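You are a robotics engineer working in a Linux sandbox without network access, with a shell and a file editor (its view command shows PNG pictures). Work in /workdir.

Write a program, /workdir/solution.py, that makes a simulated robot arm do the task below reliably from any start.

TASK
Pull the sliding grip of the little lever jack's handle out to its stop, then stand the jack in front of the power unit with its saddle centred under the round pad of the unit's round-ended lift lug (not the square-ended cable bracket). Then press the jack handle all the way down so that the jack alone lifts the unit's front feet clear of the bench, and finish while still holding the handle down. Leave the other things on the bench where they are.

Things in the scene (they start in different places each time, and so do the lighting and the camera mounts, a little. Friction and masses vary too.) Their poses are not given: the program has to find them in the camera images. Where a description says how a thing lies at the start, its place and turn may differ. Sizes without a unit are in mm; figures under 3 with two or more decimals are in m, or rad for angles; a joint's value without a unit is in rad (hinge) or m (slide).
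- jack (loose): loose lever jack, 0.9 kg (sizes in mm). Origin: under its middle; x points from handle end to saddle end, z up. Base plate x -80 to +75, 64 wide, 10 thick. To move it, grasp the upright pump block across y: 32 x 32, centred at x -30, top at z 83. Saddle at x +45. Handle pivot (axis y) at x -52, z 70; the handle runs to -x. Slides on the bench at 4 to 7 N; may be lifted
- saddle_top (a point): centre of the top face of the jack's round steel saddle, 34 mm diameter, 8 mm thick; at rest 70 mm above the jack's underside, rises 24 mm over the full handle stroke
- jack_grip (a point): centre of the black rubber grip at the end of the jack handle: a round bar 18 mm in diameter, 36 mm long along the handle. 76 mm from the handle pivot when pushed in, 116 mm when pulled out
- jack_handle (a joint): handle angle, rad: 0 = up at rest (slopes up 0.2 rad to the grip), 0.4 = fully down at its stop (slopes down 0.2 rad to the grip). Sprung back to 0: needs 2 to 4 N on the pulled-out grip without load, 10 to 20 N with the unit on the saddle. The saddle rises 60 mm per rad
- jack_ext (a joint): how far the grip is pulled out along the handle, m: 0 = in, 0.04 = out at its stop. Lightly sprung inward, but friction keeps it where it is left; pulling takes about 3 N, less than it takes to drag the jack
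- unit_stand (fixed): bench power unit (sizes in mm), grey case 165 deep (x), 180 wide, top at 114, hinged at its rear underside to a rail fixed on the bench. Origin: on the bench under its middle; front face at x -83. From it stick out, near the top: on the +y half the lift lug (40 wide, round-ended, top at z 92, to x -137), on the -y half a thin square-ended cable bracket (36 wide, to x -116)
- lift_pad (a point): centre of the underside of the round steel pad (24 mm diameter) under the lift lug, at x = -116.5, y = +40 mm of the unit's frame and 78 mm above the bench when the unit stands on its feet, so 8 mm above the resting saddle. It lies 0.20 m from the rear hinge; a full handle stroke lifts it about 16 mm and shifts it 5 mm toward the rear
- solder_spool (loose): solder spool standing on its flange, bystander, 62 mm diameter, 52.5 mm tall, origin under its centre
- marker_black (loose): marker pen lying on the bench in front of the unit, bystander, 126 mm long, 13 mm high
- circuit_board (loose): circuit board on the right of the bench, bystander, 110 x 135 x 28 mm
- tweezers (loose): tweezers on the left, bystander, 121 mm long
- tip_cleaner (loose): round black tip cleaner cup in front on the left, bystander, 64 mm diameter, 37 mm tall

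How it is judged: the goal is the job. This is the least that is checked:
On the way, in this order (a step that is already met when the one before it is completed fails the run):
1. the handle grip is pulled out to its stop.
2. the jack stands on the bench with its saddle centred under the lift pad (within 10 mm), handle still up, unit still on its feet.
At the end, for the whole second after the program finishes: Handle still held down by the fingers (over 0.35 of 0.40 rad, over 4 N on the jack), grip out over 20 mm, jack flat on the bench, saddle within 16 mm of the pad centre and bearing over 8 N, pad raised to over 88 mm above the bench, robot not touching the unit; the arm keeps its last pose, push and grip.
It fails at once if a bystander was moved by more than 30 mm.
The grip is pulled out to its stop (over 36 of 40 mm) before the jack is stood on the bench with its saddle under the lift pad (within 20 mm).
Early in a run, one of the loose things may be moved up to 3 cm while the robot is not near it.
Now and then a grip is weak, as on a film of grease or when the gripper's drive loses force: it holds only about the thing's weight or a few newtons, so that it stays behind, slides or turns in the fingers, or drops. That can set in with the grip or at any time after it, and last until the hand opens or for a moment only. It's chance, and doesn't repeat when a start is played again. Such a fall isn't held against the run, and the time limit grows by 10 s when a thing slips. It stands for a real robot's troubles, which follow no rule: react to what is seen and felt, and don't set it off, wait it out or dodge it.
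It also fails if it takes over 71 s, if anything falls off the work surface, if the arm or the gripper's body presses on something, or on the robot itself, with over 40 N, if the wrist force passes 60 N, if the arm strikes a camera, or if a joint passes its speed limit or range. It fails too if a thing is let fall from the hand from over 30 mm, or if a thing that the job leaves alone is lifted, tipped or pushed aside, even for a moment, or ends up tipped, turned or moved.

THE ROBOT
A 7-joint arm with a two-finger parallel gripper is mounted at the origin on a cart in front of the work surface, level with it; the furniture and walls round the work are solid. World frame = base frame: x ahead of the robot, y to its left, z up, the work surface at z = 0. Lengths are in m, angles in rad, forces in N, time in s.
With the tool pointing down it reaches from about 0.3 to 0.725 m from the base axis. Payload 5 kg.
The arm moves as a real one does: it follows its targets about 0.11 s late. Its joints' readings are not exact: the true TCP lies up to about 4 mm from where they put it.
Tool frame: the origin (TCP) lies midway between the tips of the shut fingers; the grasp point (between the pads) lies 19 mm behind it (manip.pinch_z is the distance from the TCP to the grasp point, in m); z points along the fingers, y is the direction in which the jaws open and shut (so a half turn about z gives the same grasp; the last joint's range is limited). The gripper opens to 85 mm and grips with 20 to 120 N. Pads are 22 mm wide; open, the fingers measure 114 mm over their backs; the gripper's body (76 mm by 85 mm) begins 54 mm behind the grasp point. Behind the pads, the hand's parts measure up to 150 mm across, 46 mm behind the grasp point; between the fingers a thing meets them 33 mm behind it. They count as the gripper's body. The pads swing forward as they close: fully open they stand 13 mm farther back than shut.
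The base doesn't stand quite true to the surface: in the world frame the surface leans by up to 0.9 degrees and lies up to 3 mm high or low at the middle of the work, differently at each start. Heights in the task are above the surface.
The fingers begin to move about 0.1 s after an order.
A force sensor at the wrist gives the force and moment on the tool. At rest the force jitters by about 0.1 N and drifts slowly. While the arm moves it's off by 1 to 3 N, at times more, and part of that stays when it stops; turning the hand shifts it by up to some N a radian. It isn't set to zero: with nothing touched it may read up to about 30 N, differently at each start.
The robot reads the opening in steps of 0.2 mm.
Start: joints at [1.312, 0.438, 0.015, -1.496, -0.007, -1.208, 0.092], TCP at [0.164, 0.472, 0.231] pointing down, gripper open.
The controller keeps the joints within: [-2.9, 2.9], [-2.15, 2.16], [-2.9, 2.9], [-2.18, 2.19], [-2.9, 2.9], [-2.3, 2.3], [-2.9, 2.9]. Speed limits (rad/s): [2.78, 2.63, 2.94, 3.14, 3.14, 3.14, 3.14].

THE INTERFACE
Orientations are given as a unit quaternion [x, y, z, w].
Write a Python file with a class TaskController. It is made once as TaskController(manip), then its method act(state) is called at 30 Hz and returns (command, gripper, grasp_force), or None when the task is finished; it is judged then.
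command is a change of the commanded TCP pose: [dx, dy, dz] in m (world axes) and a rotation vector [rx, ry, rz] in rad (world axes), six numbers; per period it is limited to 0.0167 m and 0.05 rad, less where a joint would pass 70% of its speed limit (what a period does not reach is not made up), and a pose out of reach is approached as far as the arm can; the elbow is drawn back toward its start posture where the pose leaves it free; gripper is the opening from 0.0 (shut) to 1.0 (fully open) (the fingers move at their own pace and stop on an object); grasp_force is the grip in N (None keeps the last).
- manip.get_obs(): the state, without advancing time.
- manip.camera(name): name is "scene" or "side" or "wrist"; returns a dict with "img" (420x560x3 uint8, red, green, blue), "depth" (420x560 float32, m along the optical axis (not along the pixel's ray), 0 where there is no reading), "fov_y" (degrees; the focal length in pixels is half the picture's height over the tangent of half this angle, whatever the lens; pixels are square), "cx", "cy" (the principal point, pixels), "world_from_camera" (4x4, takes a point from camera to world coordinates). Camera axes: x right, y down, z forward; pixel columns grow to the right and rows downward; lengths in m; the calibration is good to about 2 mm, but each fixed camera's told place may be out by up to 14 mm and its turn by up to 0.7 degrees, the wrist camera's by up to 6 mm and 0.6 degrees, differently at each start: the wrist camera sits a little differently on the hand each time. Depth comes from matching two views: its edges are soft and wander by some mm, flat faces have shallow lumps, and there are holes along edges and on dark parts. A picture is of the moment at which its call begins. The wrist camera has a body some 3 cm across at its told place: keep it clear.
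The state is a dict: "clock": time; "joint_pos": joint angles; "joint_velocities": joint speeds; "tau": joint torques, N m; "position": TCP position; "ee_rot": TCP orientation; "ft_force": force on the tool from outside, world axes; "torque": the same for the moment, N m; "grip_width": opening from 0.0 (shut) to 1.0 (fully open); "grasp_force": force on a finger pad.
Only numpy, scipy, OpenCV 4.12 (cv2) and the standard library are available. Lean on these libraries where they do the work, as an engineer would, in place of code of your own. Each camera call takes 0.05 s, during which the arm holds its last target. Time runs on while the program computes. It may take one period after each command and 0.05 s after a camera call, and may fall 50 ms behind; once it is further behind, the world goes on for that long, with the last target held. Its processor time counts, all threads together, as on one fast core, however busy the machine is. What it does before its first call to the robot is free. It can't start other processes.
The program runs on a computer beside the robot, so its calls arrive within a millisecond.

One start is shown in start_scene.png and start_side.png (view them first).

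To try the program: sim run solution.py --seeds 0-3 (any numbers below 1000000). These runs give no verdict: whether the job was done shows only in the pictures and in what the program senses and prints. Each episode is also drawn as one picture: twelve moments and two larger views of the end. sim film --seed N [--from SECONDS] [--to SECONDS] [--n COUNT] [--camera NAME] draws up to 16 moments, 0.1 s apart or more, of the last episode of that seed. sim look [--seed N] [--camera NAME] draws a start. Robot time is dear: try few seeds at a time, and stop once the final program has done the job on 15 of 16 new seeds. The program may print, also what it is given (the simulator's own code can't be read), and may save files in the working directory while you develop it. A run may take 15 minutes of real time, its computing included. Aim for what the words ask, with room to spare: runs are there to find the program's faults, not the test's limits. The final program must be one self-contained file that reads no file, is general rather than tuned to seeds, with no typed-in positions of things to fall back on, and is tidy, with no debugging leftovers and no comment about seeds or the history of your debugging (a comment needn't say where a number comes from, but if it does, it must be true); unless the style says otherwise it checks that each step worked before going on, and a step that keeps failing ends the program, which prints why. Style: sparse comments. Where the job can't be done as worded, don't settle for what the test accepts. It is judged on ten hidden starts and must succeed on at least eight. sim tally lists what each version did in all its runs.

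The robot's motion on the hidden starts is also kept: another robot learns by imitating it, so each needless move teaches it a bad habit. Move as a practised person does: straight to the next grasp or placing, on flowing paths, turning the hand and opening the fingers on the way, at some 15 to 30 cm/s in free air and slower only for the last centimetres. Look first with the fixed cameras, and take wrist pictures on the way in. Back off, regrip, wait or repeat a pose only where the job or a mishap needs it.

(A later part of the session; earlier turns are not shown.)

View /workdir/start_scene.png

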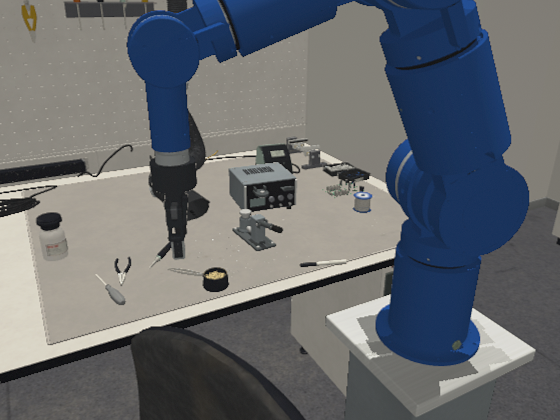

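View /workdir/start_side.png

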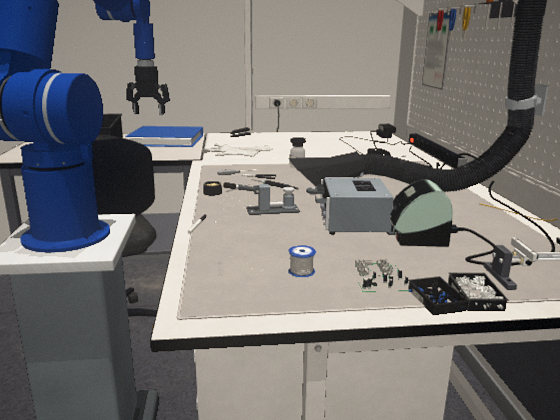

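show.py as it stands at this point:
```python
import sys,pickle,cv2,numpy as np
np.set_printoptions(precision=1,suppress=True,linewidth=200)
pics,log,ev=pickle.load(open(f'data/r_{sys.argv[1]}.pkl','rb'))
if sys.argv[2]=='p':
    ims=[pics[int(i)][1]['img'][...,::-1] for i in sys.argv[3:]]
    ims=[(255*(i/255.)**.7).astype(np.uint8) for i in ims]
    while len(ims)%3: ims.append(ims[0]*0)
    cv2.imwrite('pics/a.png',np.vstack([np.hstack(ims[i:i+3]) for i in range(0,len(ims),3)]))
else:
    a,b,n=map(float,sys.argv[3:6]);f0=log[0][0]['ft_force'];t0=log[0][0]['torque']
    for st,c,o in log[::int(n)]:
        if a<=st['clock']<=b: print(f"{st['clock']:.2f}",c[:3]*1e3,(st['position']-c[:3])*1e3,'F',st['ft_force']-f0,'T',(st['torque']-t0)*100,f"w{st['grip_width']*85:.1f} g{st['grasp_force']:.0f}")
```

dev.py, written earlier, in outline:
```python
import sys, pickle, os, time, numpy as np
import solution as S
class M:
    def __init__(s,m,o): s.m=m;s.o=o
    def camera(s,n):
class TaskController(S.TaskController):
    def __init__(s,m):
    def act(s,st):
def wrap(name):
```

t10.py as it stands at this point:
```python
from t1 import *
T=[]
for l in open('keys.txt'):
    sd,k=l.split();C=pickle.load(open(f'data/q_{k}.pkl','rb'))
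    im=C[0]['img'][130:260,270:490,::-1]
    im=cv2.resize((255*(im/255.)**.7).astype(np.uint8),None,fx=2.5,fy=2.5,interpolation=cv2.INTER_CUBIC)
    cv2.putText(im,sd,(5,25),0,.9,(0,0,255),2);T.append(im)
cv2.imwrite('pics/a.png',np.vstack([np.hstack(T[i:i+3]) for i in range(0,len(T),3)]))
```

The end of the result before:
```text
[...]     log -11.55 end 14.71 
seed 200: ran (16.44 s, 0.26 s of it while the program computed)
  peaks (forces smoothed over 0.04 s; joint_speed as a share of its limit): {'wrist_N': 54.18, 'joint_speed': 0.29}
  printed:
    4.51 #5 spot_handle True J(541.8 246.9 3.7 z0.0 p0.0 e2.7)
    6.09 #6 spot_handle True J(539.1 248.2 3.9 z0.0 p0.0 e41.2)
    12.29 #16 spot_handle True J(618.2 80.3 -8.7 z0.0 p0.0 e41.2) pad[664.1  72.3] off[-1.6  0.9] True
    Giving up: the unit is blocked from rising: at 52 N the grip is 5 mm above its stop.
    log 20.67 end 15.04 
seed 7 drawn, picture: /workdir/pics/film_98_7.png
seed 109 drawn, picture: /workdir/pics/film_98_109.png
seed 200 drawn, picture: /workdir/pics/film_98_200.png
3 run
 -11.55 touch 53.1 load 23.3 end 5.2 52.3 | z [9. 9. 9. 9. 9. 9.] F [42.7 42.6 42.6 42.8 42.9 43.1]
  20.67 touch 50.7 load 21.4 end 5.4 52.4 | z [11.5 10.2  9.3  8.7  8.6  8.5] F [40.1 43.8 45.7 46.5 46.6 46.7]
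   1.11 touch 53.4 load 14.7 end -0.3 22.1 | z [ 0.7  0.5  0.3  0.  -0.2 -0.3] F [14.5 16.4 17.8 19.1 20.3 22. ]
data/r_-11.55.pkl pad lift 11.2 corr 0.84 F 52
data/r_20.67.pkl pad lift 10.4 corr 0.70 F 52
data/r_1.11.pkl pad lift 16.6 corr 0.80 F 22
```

```bash
cd /workdir && python3 show.py -11.55 l 12.4 15 2; echo; python3 show.py 1.11 l 15.3 18 3;  python3 show.py -11.55 p 16 17 18
```

View /workdir/pics/film_98_109.png

```text
12.44 [434.1 120.1  92.2] [ 3.3  0.2 13.1] F [0.3 0.3 0.4] T [-5.  52.9 19.8] w0.0 g0
12.51 [433.4 120.2  87.2] [ 2.7 -0.2 12.1] F [0.2 1.8 2.6] T [15.  58.  21.3] w-0.0 g1
12.57 [432.9 120.3  82.1] [ 1.8 -0.5 11. ] F [0.9 1.9 2.4] T [18.7 47.3 21.2] w0.0 g1
12.64 [432.7 120.3  77.1] [ 1.  -0.7 10.4] F [1.3 1.7 2.4] T [18.1 41.4 20.5] w0.0 g1
12.71 [432.7 120.3  72.1] [ 0.6 -0.9 10.5] F [-0.5  2.6 11.9] T [35.7 67.5 20.9] w0.0 g6
12.78 [432.7 120.3  67.3] [ 0.6 -1.  10.6] F [-1.4  3.2 13.6] T [39.7 72.9 22.6] w0.0 g6
12.84 [432.7 120.3  63. ] [ 0.7 -1.1 10.2] F [-1.6  3.1 15.8] T [44.8 81.9 22.3] w0.0 g8
12.91 [432.7 120.3  59.4] [ 0.7 -1.3  9.3] F [-2.5  3.6 23.4] T [56.6 93.1 21.7] w-0.0 g12
12.97 [432.7 120.3  57. ] [ 0.8 -1.4  7.6] F [-3.7  4.1 32.4] T [ 67.3 112.3  22.1] w-0.0 g16
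13.04 [432.7 120.3  56.8] [ 0.9 -1.5  4.4] F [-4.4  4.6 40.1] T [ 72.9 118.6  22.8] w-0.0 g20
13.11 [432.7 120.3  56.8] [ 1.  -1.6  2.2] F [-3.6  4.9 43.5] T [ 75.1 101.9  23.5] w-0.0 g22
13.18 [432.7 120.3  56.7] [ 1.1 -1.6  1.6] F [-4.4  4.9 43.3] T [ 76.  116.3  23.8] w-0.0 g22
13.24 [432.7 120.3  56.6] [ 1.1 -1.6  1.6] F [-5.1  4.8 42.7] T [ 73.4 131.9  23. ] w-0.0 g21
13.31 [432.7 120.3  56.4] [ 1.1 -1.5  1.8] F [-5.4  4.8 42.7] T [ 72.2 142.   23.1] w-0.0 g21
13.38 [432.7 120.3  56.2] [ 1.2 -1.5  2. ] F [-6.1  4.8 42.8] T [ 72.  154.4  22.7] w-0.0 g22
13.44 [432.7 120.3  56. ] [ 1.2 -1.5  2.2] F [-6.7  4.6 42.7] T [ 69.8 163.9  23.1] w-0.0 g22
13.51 [432.7 120.3  55.8] [ 1.3 -1.4  2.5] F [-6.9  4.2 42.9] T [ 65.  164.   22.7] w-0.0 g22
13.57 [432.7 120.3  55.5] [ 1.5 -1.4  2.7] F [-6.9  4.1 43.2] T [ 60.3 164.8  22.1] w-0.0 g22
13.64 [432.7 120.3  55.3] [ 1.6 -1.3  2.9] F [-6.   3.8 43.4] T [ 56.5 149.3  21.8] w-0.0 g22
13.71 [432.7 120.3  55.1] [ 1.6 -1.4  3. ] F [-5.5  4.  43.9] T [ 57.4 139.1  22.9] w-0.0 g22
13.78 [432.7 120.3  54.8] [ 1.6 -1.4  3. ] F [-5.7  3.8 44.9] T [ 58.4 139.2  22.1] w-0.0 g22
13.84 [432.7 120.3  54.6] [ 1.6 -1.4  2.9] F [-5.4  3.9 42.9] T [ 58.7 132.4  22.7] w-0.0 g21
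13.91 [432.7 120.3  54.3] [ 1.6 -1.4  2.8] F [-5.   4.  42.7] T [ 57.5 131.3  22.4] w-0.0 g21
13.97 [432.7 120.3  54.1] [ 1.6 -1.4  2.7] F [-5.1  4.  43.6] T [ 58.9 135.5  23.3] w-0.0 g22
14.04 [432.7 120.3  53.8] [ 1.7 -1.5  2.8] F [-6.   4.1 44.2] T [ 59.8 144.6  22.6] w-0.0 g22
14.11 [432.7 120.3  53.6] [ 1.7 -1.4  2.8] F [-6.3  4.2 44.8] T [ 62.2 154.5  22.1] w-0.0 g23
14.18 [432.7 120.3  53.4] [ 1.7 -1.4  2.9] F [-6.9  4.1 45.3] T [ 62.1 164.   21.9] w-0.0 g23
14.24 [432.7 120.3  53.1] [ 1.8 -1.5  2.9] F [-6.6  4.1 46.3] T [ 63.  159.8  22.4] w-0.0 g23
14.31 [432.7 120.3  52.9] [ 1.7 -1.5  2.9] F [-5.6  4.1 47.4] T [ 62.4 134.   22.2] w-0.0 g24
14.38 [432.7 120.3  52.6] [ 1.7 -1.5  2.9] F [-5.6  4.4 48.1] T [ 63.9 134.2  22.7] w-0.0 g24
14.44 [432.7 120.3  52.4] [ 1.8 -1.5  2.9] F [-6.1  4.1 48.9] T [ 64.5 142.2  22.8] w-0.0 g24
14.51 [432.7 120.3  52.1] [ 1.8 -1.5  3. ] F [-6.1  4.1 49.6] T [ 63.7 143.8  22.5] w-0.0 g25
14.57 [432.7 120.3  51.9] [ 1.8 -1.3  3. ] F [-5.8  3.4 50.7] T [ 51.5 133.7  21.5] w-0.0 g25
14.64 [432.7 120.3  51.7] [ 1.9 -1.3  3. ] F [-5.6  3.4 51.5] T [ 50.8 134.5  22. ] w-0.0 g26
14.71 [432.7 120.3  51.5] [ 1.9 -1.3  2.9] F [-5.8  3.4 52.3] T [ 51.3 137.1  22.4] w-0.0 g26

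15.34 [329.6 122.8  96.9] [ 3.   1.  12.3] F [ 0.  -1.1  0.7] T [ -2.9  -1.8 -16.5] w0.0 g0
15.44 [328.5 122.9  89.1] [ 2.1  0.5 11.3] F [-0.4  0.5  2.2] T [ 15.7   4.9 -15.3] w0.0 g1
15.54 [328.  123.   81.3] [ 0.9  0.3 10.5] F [-0.8  0.4  2.4] T [ 21.6  -0.  -14.5] w0.0 g1
15.64 [327.9 123.   73.5] [ 0.2  0.4 10.5] F [-1.2  0.  14.5] T [ 25.2   6.2 -15.3] w0.0 g7
15.74 [327.9 123.   66.3] [ 0.4  0.5 10.4] F [-1.6  0.1 14.3] T [ 21.1  22.9 -14.6] w-0.0 g7
15.84 [327.9 123.   60.4] [0.2 0.6 8.8] F [-1.2  0.5 15. ] T [ 18.6   7.8 -14.4] w-0.0 g7
15.94 [327.9 123.   56.3] [0.3 0.7 6.3] F [ 0.6 -0.1 14.9] T [ 12.8 -32.2 -14.4] w-0.0 g7
16.04 [327.9 123.   54. ] [0.1 0.8 3.7] F [ 0.2  0.1 15.3] T [ 13.7 -21.5 -14.8] w-0.0 g7
16.14 [327.9 123.   52.9] [-0.1  0.8  1.7] F [-0.2  0.1 14.4] T [ 15.5 -16.4 -14.6] w-0.0 g7
16.24 [327.9 123.   52.3] [-0.1  1.   0.9] F [ 0.2 -0.8 14.1] T [  5.2 -19.2 -15.7] w-0.0 g7
16.34 [327.9 123.   51.6] [0.  0.9 1. ] F [-1.  -0.3 13.6] T [ 14.9   3.4 -14.9] w-0.0 g7
16.44 [327.9 123.   50.9] [0.1 0.5 1.2] F [-1.7  1.1 14.2] T [ 38.8  20.1 -13.5] w-0.0 g7
16.54 [327.9 123.   50.2] [0.2 0.5 1.2] F [-1.6  1.5 13.9] T [ 42.   16.4 -13.1] w-0.0 g7
16.64 [327.9 123.   49.5] [0.3 0.4 1.2] F [-1.7  1.6 14.7] T [ 43.6  16.2 -13.4] w-0.0 g7
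16.74 [327.9 123.   49.4] [0.3 0.3 0.7] F [-2.2  1.8 19.2] T [ 52.8  24.1 -13.8] w-0.0 g9
16.84 [327.9 123.   49.4] [0.4 0.3 0.2] F [-1.5  2.1 22.8] T [ 55.5   2.5 -13. ] w-0.0 g11
16.94 [327.9 123.   49.4] [0.3 0.3 0.2] F [-0.5  1.8 22.9] T [ 51.8 -15.6 -13.6] w-0.0 g11
17.04 [327.9 123.   49.5] [0.3 0.2 0.2] F [ 0.4  1.8 22.4] T [ 53.4 -28.6 -13.2] w-0.0 g10
17.14 [327.9 123.   49.5] [0.2 0.2 0.2] F [ 1.1  1.8 22.2] T [ 55.1 -40.1 -13.1] w-0.0 g10
```

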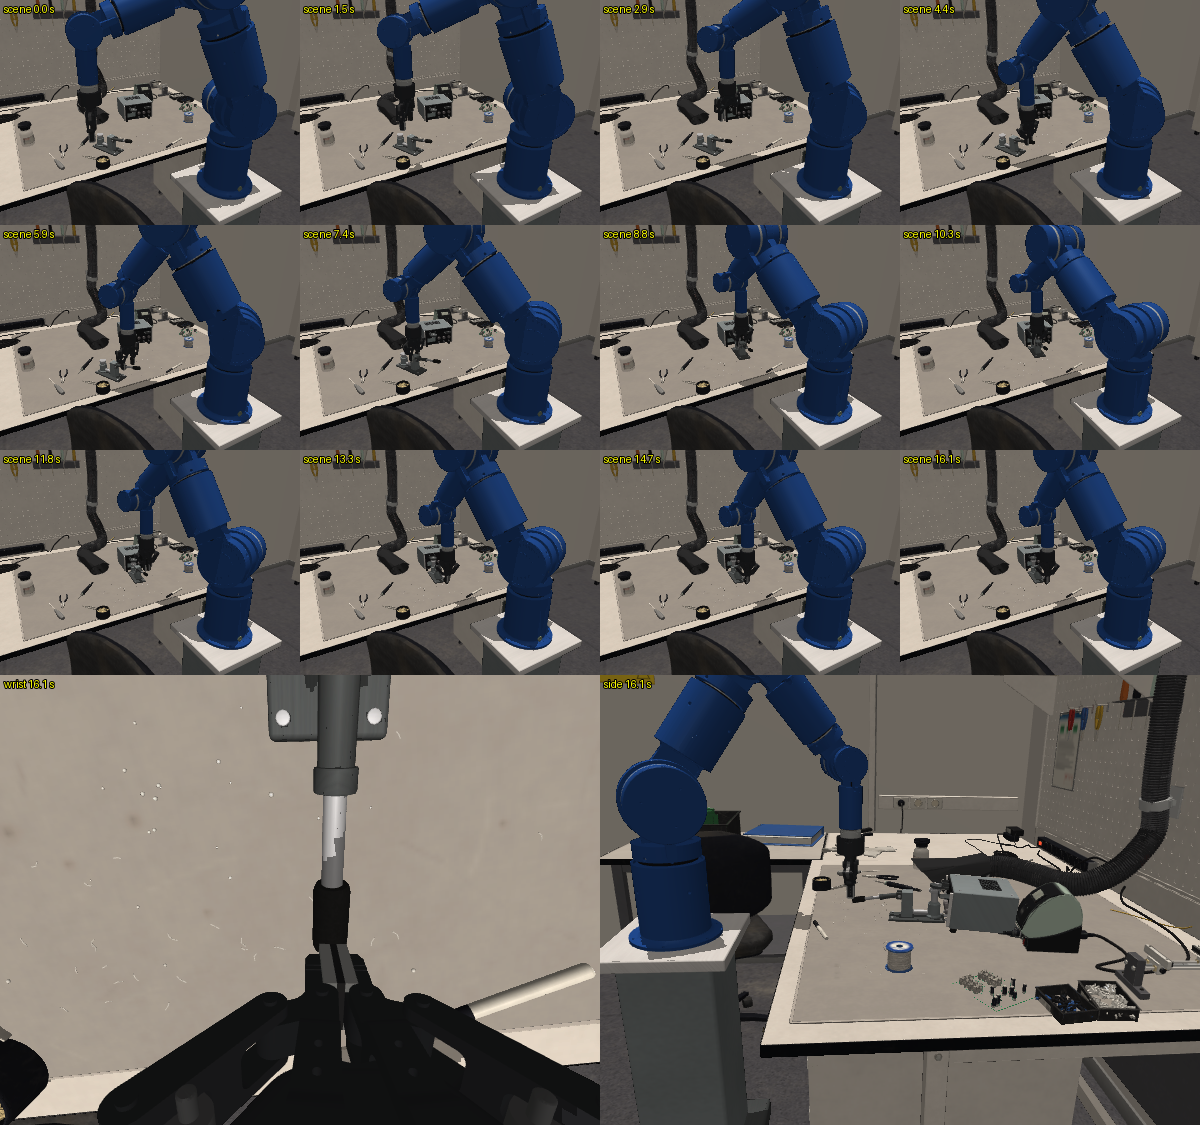

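```bash
cd /workdir && sim run solution.py --seeds 300-307 | grep -v printed
```

```text
seed 300: ran (17.97 s, 0.27 s of it while the program computed)
  peaks (forces smoothed over 0.04 s; joint_speed as a share of its limit): {'wrist_N': 22.44, 'joint_speed': 0.29}
    Holding the grip 1 mm from its stop with 22 N (load 15 N), saddle 2 mm off centre.
seed 301: ran (16.07 s, 0.28 s of it while the program computed)
  peaks (forces smoothed over 0.04 s; joint_speed as a share of its limit): {'wrist_N': 24.18, 'joint_speed': 0.29}
    Holding the grip 1 mm from its stop with 24 N (load 16 N), saddle 2 mm off centre.
seed 302: ran (15.31 s, 0.28 s of it while the program computed)
  peaks (forces smoothed over 0.04 s; joint_speed as a share of its limit): {'wrist_N': 22.18, 'joint_speed': 0.3}
    Holding the grip 1 mm from its stop with 22 N (load 14 N), saddle 1 mm off centre.
seed 303: ran (17.37 s, 0.28 s of it while the program computed)
  peaks (forces smoothed over 0.04 s; joint_speed as a share of its limit): {'wrist_N': 23.32, 'joint_speed': 0.29}
    Holding the grip 1 mm from its stop with 23 N (load 14 N), saddle 2 mm off centre.
seed 304: ran (15.52 s, 0.25 s of it while the program computed)
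  peaks (forces smoothed over 0.04 s; joint_speed as a share of its limit): {'wrist_N': 24.51, 'joint_speed': 0.36}
    Holding the grip 0 mm from its stop with 23 N (load 16 N), saddle 2 mm off centre.
seed 305: ran (17.73 s, 0.27 s of it while the program computed)
  peaks (forces smoothed over 0.04 s; joint_speed as a share of its limit): {'wrist_N': 22.62, 'joint_speed': 0.3}
    Holding the grip 0 mm from its stop with 20 N (load 14 N), saddle 0 mm off centre.
seed 306: ran (19.77 s, 0.28 s of it while the program computed)
  peaks (forces smoothed over 0.04 s; joint_speed as a share of its limit): {'wrist_N': 30.2, 'joint_speed': 0.32}
    The jack has moved in the fingers; taking it again.
    Holding the grip 0 mm from its stop with 28 N (load 20 N), saddle 3 mm off centre.
seed 307: ran (18.52 s, 0.25 s of it while the program computed)
  peaks (forces smoothed over 0.04 s; joint_speed as a share of its limit): {'wrist_N': 24.87, 'joint_speed': 0.33}
    Holding the grip 1 mm from its stop with 24 N (load 16 N), saddle 1 mm off centre.
seed 300 drawn, picture: /workdir/pics/film_106_300.png
seed 301 drawn, picture: /workdir/pics/film_106_301.png
seed 302 drawn, picture: /workdir/pics/film_106_302.png
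seed 303 drawn, picture: /workdir/pics/film_106_303.png
seed 304 drawn, picture: /workdir/pics/film_106_304.png
seed 305 drawn, picture: /workdir/pics/film_106_305.png
seed 306 drawn, picture: /workdir/pics/film_106_306.png
seed 307 drawn, picture: /workdir/pics/film_106_307.png
8 run
```

```bash
cd /workdir && sim run solution.py --seeds 308-315 | grep -v -e printed -e drawn; sim tally | tail -1; python3 - <<'E'
import cv2,glob,numpy as np
T=[]
for s in range(300,316):
    im=cv2.imread(sorted(glob.glob(f'pics/film_*_{s}.png'))[-1])
    t=cv2.resize(im[790:1010,760:1110],(455,286),interpolation=cv2.INTER_CUBIC);t=(255*(t/255.)**.75).astype(np.uint8)
    cv2.putText(t,str(s),(5,25),0,.8,(0,0,255),2);T.append(t)
cv2.imwrite('pics/a.png',np.vstack([np.hstack(T[i:i+4]) for i in range(0,16,4)]))
E
```

View /workdir/pics/a.png

```text
seed 308: ran (16.39 s, 0.28 s of it while the program computed)
  peaks (forces smoothed over 0.04 s; joint_speed as a share of its limit): {'wrist_N': 37.74, 'joint_speed': 0.3}
    Holding the grip 2 mm from its stop with 32 N (load 33 N), saddle 1 mm off centre.
seed 309: ran (19.2 s, 0.27 s of it while the program computed)
  peaks (forces smoothed over 0.04 s; joint_speed as a share of its limit): {'wrist_N': 22.86, 'joint_speed': 0.29}
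    The jack no longer hangs from the fingers; taking it again.
    Holding the grip 1 mm from its stop with 22 N (load 15 N), saddle 1 mm off centre.
seed 310: ran (17.47 s, 0.27 s of it while the program computed)
  peaks (forces smoothed over 0.04 s; joint_speed as a share of its limit): {'wrist_N': 21.97, 'joint_speed': 0.26}
    The jack no longer hangs from the fingers; taking it again.
    Holding the grip 2 mm from its stop with 21 N (load 14 N), saddle 2 mm off centre.
seed 311: stopped at 7.26 s: the arm or the gripper's body pressed on something with over 40 N (gripper body on fume_arm c4) (7.26 s, 0.27 s of it while the program computed)
  peaks (forces smoothed over 0.04 s; joint_speed as a share of its limit): {'wrist_N': 42.11, 'joint_speed': 0.23}
seed 312: ran (17.31 s, 0.28 s of it while the program computed)
  peaks (forces smoothed over 0.04 s; joint_speed as a share of its limit): {'wrist_N': 21.74, 'joint_speed': 0.29}
    Holding the grip 1 mm from its stop with 21 N (load 14 N), saddle 1 mm off centre.
seed 313: ran (16.99 s, 0.26 s of it while the program computed)
  peaks (forces smoothed over 0.04 s; joint_speed as a share of its limit): {'wrist_N': 22.01, 'joint_speed': 0.3}
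    Holding the grip 1 mm from its stop with 21 N (load 14 N), saddle 1 mm off centre.
seed 314: ran (34.26 s, 0.26 s of it while the program computed)
  peaks (forces smoothed over 0.04 s; joint_speed as a share of its limit): {'wrist_N': 46.52, 'joint_speed': 0.31}
    The grip has slid back in.
    The jack has moved in the fingers; taking it again.
    The grip has slid back in.
    The jack has moved in the fingers; taking it again.
    The grip has slid back in.
    The jack has moved in the fingers; taking it again.
    Holding the grip 1 mm from its stop with 24 N (load 17 N), saddle 4 mm off centre.
seed 315: ran (16.69 s, 0.28 s of it while the program computed)
  peaks (forces smoothed over 0.04 s; joint_speed as a share of its limit): {'wrist_N': 58.19, 'joint_speed': 0.3}
    The jack no longer hangs from the fingers; taking it again.
    Giving up: the unit is blocked from rising: at 54 N the grip is 21 mm above its stop.
8 run
version 13, solution.py as it stands: 16 runs, on seeds 300-315; peak wrist force 58 N, highest fall 0 mm, largest shift of a thing to be left alone 0 mm
```

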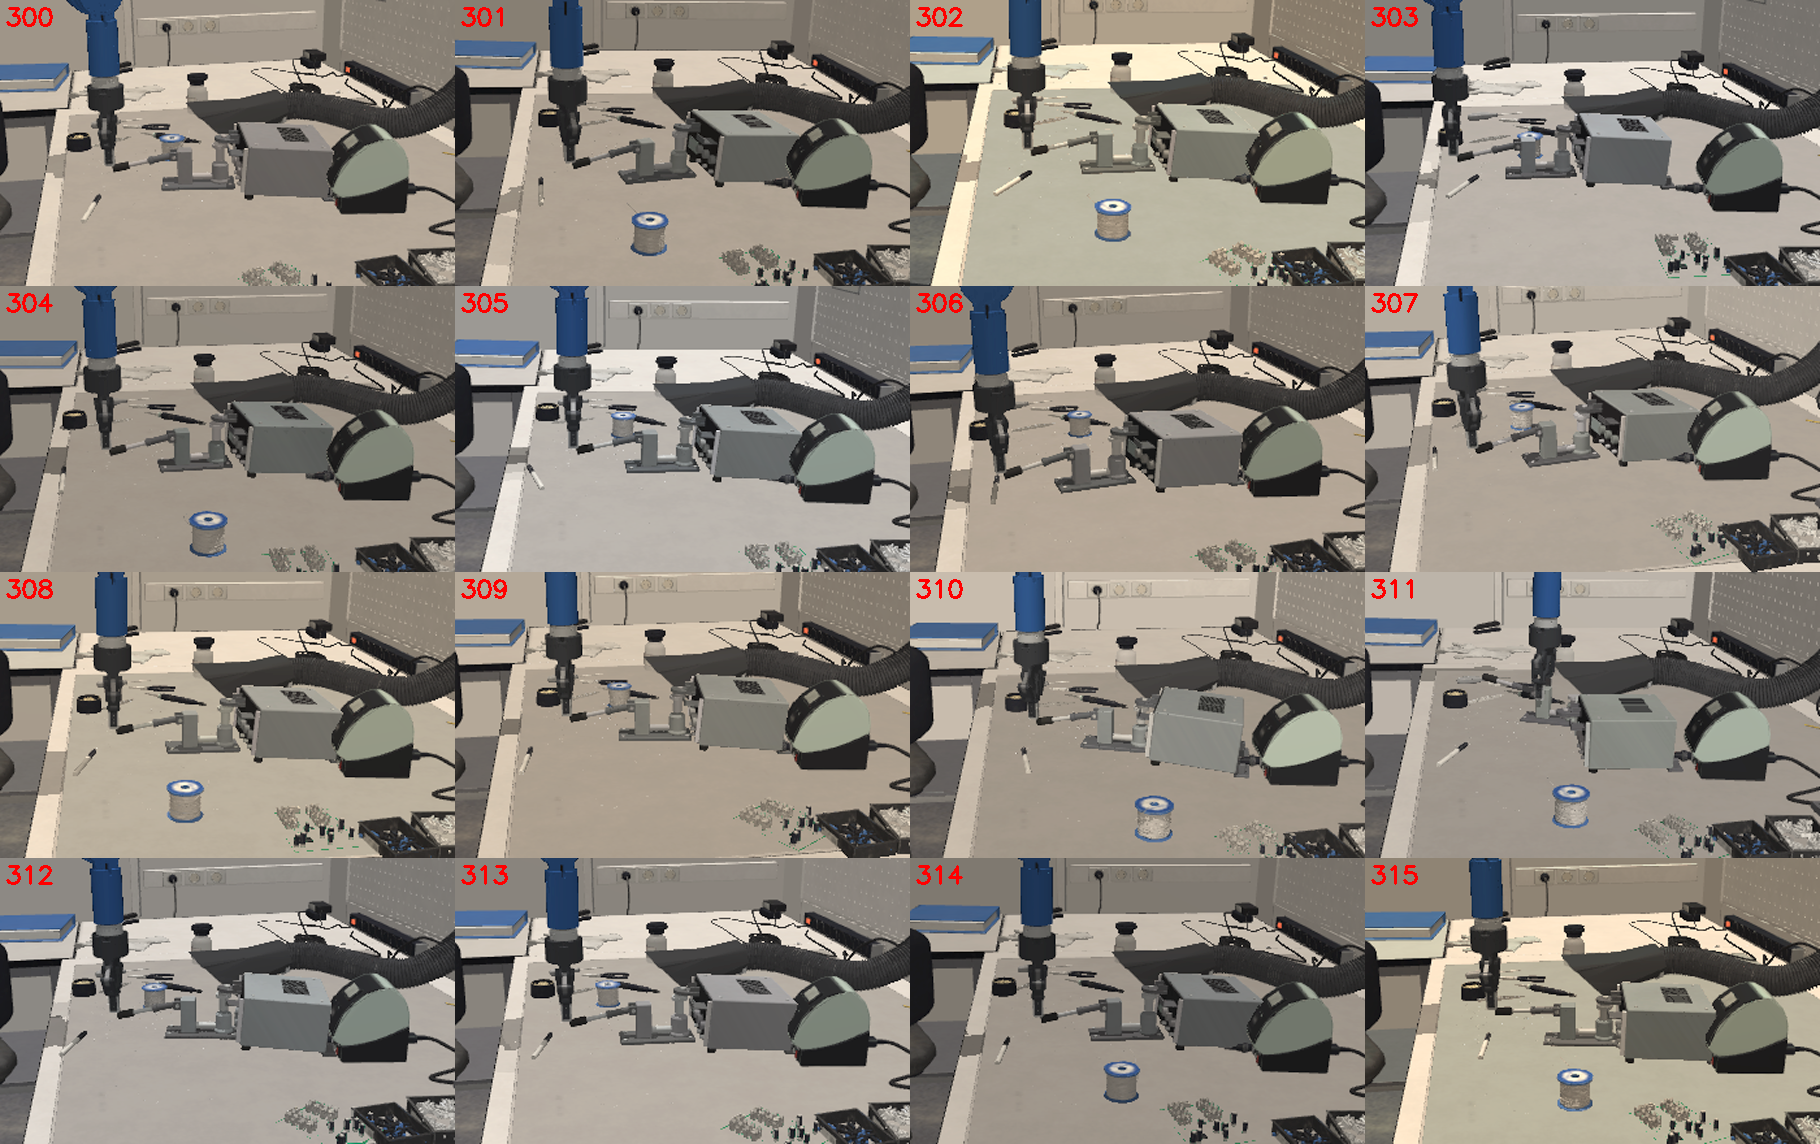

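```bash
cd /workdir && cp pics/film_*_311.png pics/c.png; cat > dev2.py <<'E'
import sys,pickle
sys.path.insert(0,'/workdir')
import dev
class TaskController(dev.TaskController):
    n=0
    def act(s,st):
        r=super().act(st)
        if r is not None and s.log[0][0]['clock']>=0 and st['clock']>6 and st['clock']<7.6 and len(s.log)%3==0 and abs(s.jack.y)>.2 and s.jack.y>0:
            s.keep=1
            if len(s.pics)!=s.n:
                s.n=len(s.pics);pickle.dump((s.pics,s.log,s.ev),open('/workdir/data/early.pkl','wb'))
        return r
E
sim film --seed 311 --from 5.5 --to 7.26 --n 8 --camera wrist; sim film --seed 314 --from 10 --to 20 --n 16 --camera side
```

View /workdir/pics/c.png

```text
picture: /workdir/pics/part_8_311.png
picture: /workdir/pics/part_9_314.png
```

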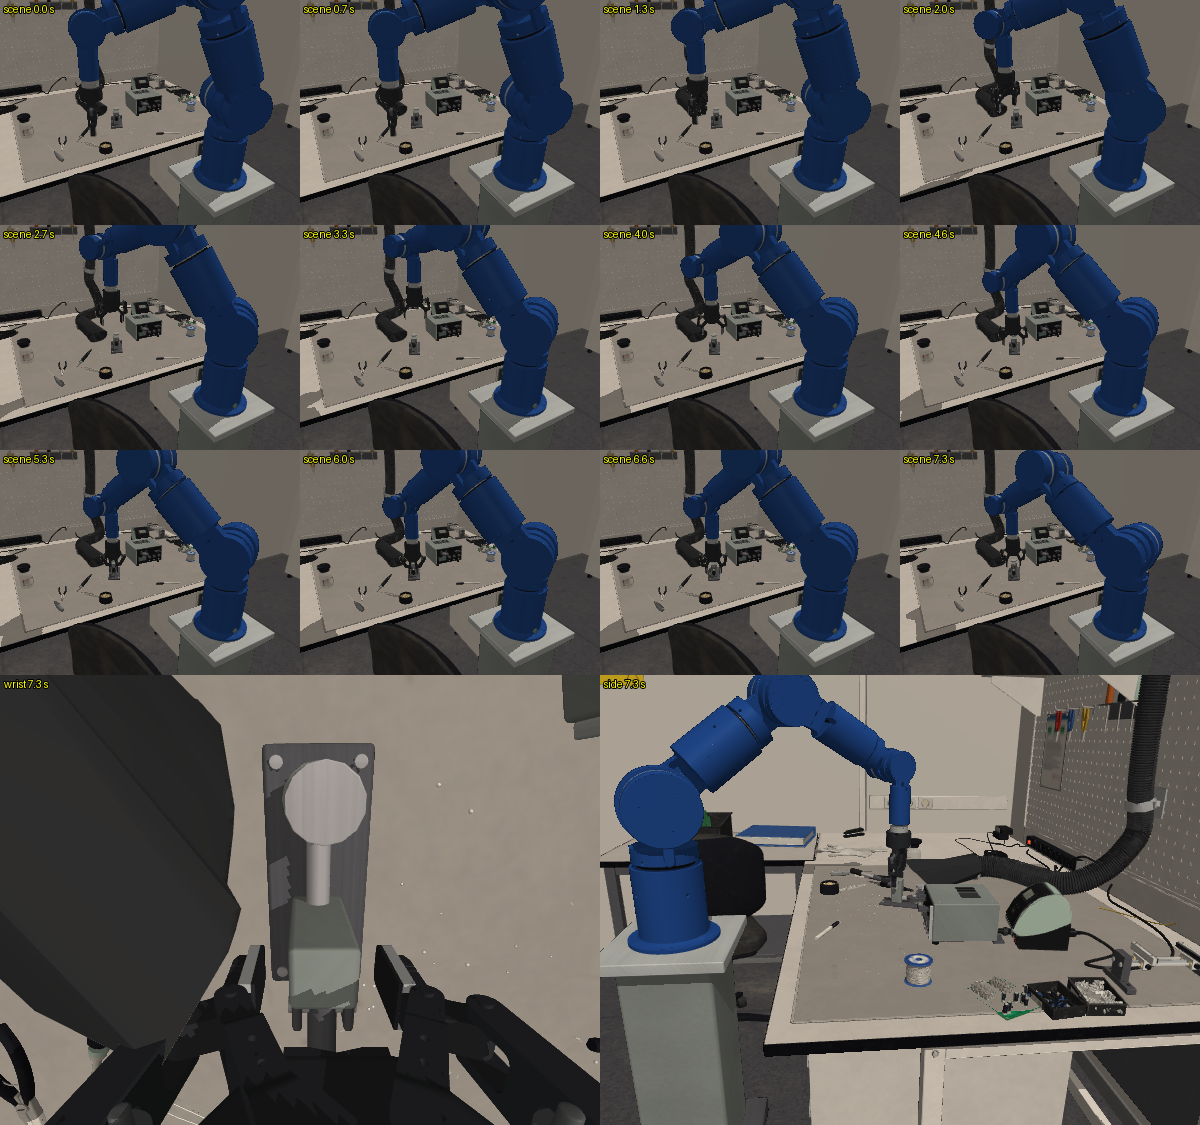

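View /workdir/pics/part_8_311.png

View /workdir/pics/part_9_314.png

```bash
cd /workdir && sim run dev2.py --seeds 311,314 | grep -v drawn
```

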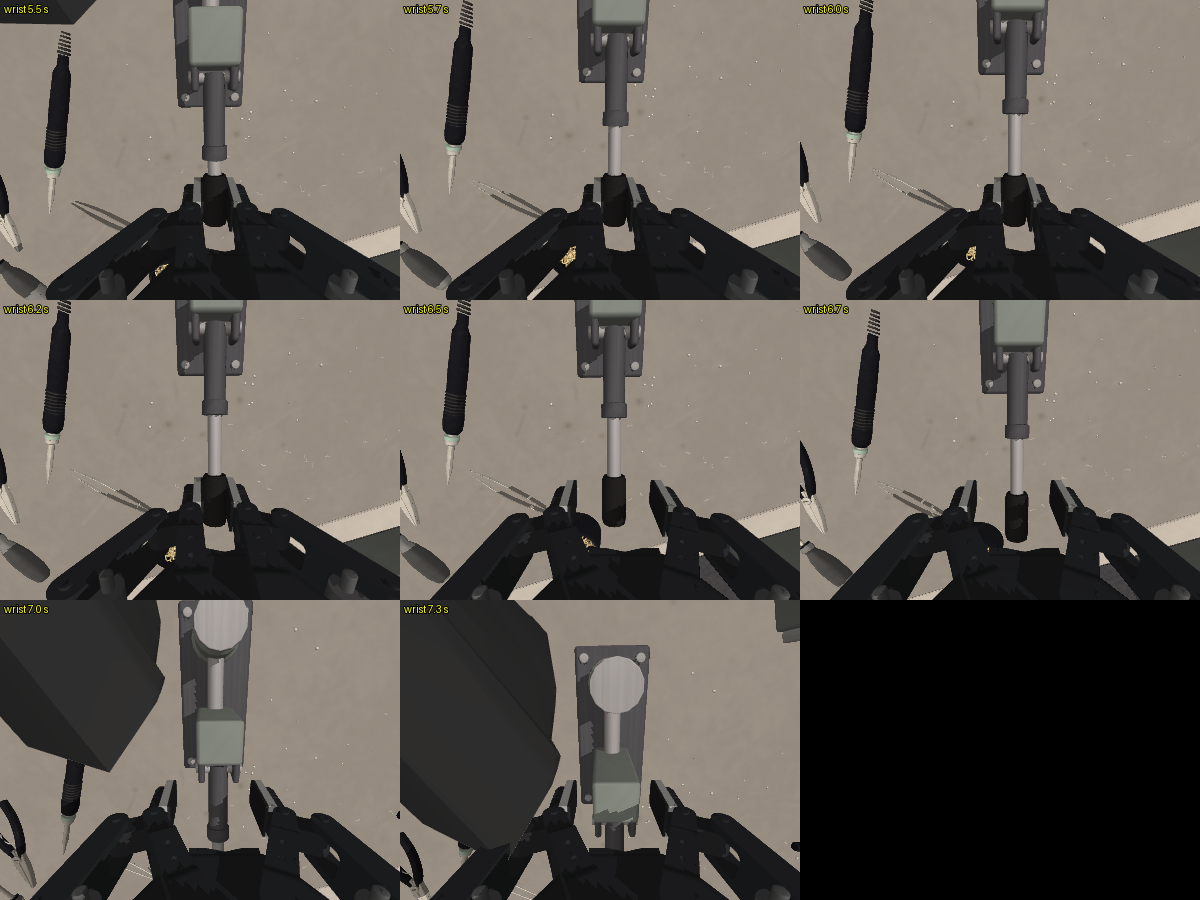

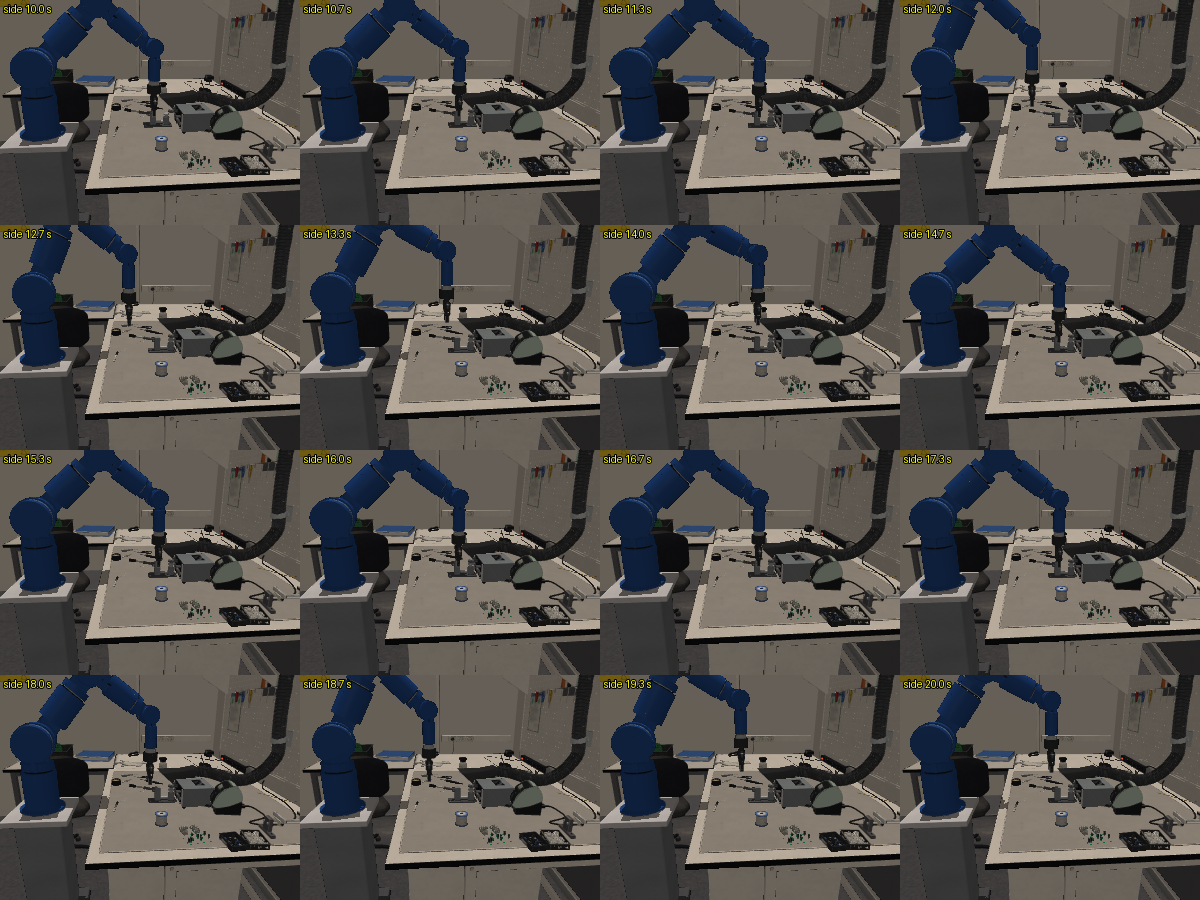

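```text
seed 311: stopped at 7.27 s: the arm or the gripper's body pressed on something with over 40 N (gripper body on fume_arm c4) (7.27 s, 0.28 s of it while the program computed)
  peaks (forces smoothed over 0.04 s; joint_speed as a share of its limit): {'wrist_N': 43.09, 'joint_speed': 0.23}
  printed:
    0.00 #2 survey None J(638.6 194.8 -20.8 z0.0 p0.0 e0.0)
    2.99 #3 spot_jack True J(630.9 215.0 -21.6 z0.0 p0.0 e0.2)
    3.74 #4 spot_jack True J(630.3 214.1 -21.7 z0.0 p0.0 e0.2)
    4.46 #5 spot_handle True J(628.9 214.7 -21.7 z0.0 p0.0 e0.2)
    6.08 #6 spot_handle True J(625.5 218.3 -21.6 z0.0 p0.0 e40.2)
seed 314: ran (17.88 s, 0.27 s of it while the program computed)
  peaks (forces smoothed over 0.04 s; joint_speed as a share of its limit): {'wrist_N': 24.67, 'joint_speed': 0.31}
  printed:
    0.00 #2 survey None J(518.0 292.4 -17.2 z0.0 p0.0 e0.0)
    2.38 #3 spot_jack True J(507.9 302.7 -17.4 z0.0 p0.0 e5.2)
    3.13 #4 spot_jack True J(508.0 302.3 -17.3 z0.0 p0.0 e5.2)
    3.82 #5 spot_handle True J(507.0 302.6 -17.3 z0.0 p0.0 e5.2)
    5.40 #6 spot_handle True J(503.3 305.8 -17.1 z0.0 p0.0 e40.7)
    6.55 #9 spot_standin True J(502.6 303.9 -17.5 z0.0 p0.0 e40.7) pad[669.9  57.7] off[-119.2  235.3] False
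    The jack no longer hangs from the fingers; taking it again.
    7.73 #10 spot_standin True J(502.6 305.0 -17.3 z0.0 p0.0 e40.7) pad[669.9  57.7] off[-119.2  236.6] False
    8.35 #11 spot_standin True J(502.3 305.2 -17.2 z0.0 p0.0 e40.7) pad[669.9  57.7] off[-119.4  236.9] False
    9.17 #12 watch_jack None J(500.4 303.8 -17.2 z20.1 p0.3 e40.7) pad[669.9  57.7] off[-121.   235.4] False
    10.25 #13 watch_jack None J(542.2 146.5 -5.6 z24.1 p0.4 e40.7) pad[669.9  57.7] off[-80.6  86.2] False
    10.63 #14 watch_jack None J(557.6 83.9 -1.0 z23.6 p0.5 e40.7) pad[669.9  57.7] off[-66.1  26.9] False
    11.52 #15 watch_jack None J(584.3 57.8 1.4 z5.3 p-0.3 e40.7) pad[669.2  57.5] off[-40.3   2.2] True
    11.90 #16 watch_jack None J(606.7 56.5 1.4 z4.5 p-0.1 e40.7) pad[669.9  57.2] off[-18.4   0.8] True
    12.85 #17 spot_standin True J(623.3 56.8 1.3 z0.0 p0.0 e40.7) pad[670.4  57.1] off[-2.1  0.8] True
    13.83 #18 spot_handle True J(622.7 56.7 1.3 z0.0 p0.0 e39.2) pad[670.4  57.1] off[-2.7  0.6] True
    Holding the grip 1 mm from its stop with 24 N (load 16 N), saddle 3 mm off centre.
    log 9.25 end 16.48 
2 run
```

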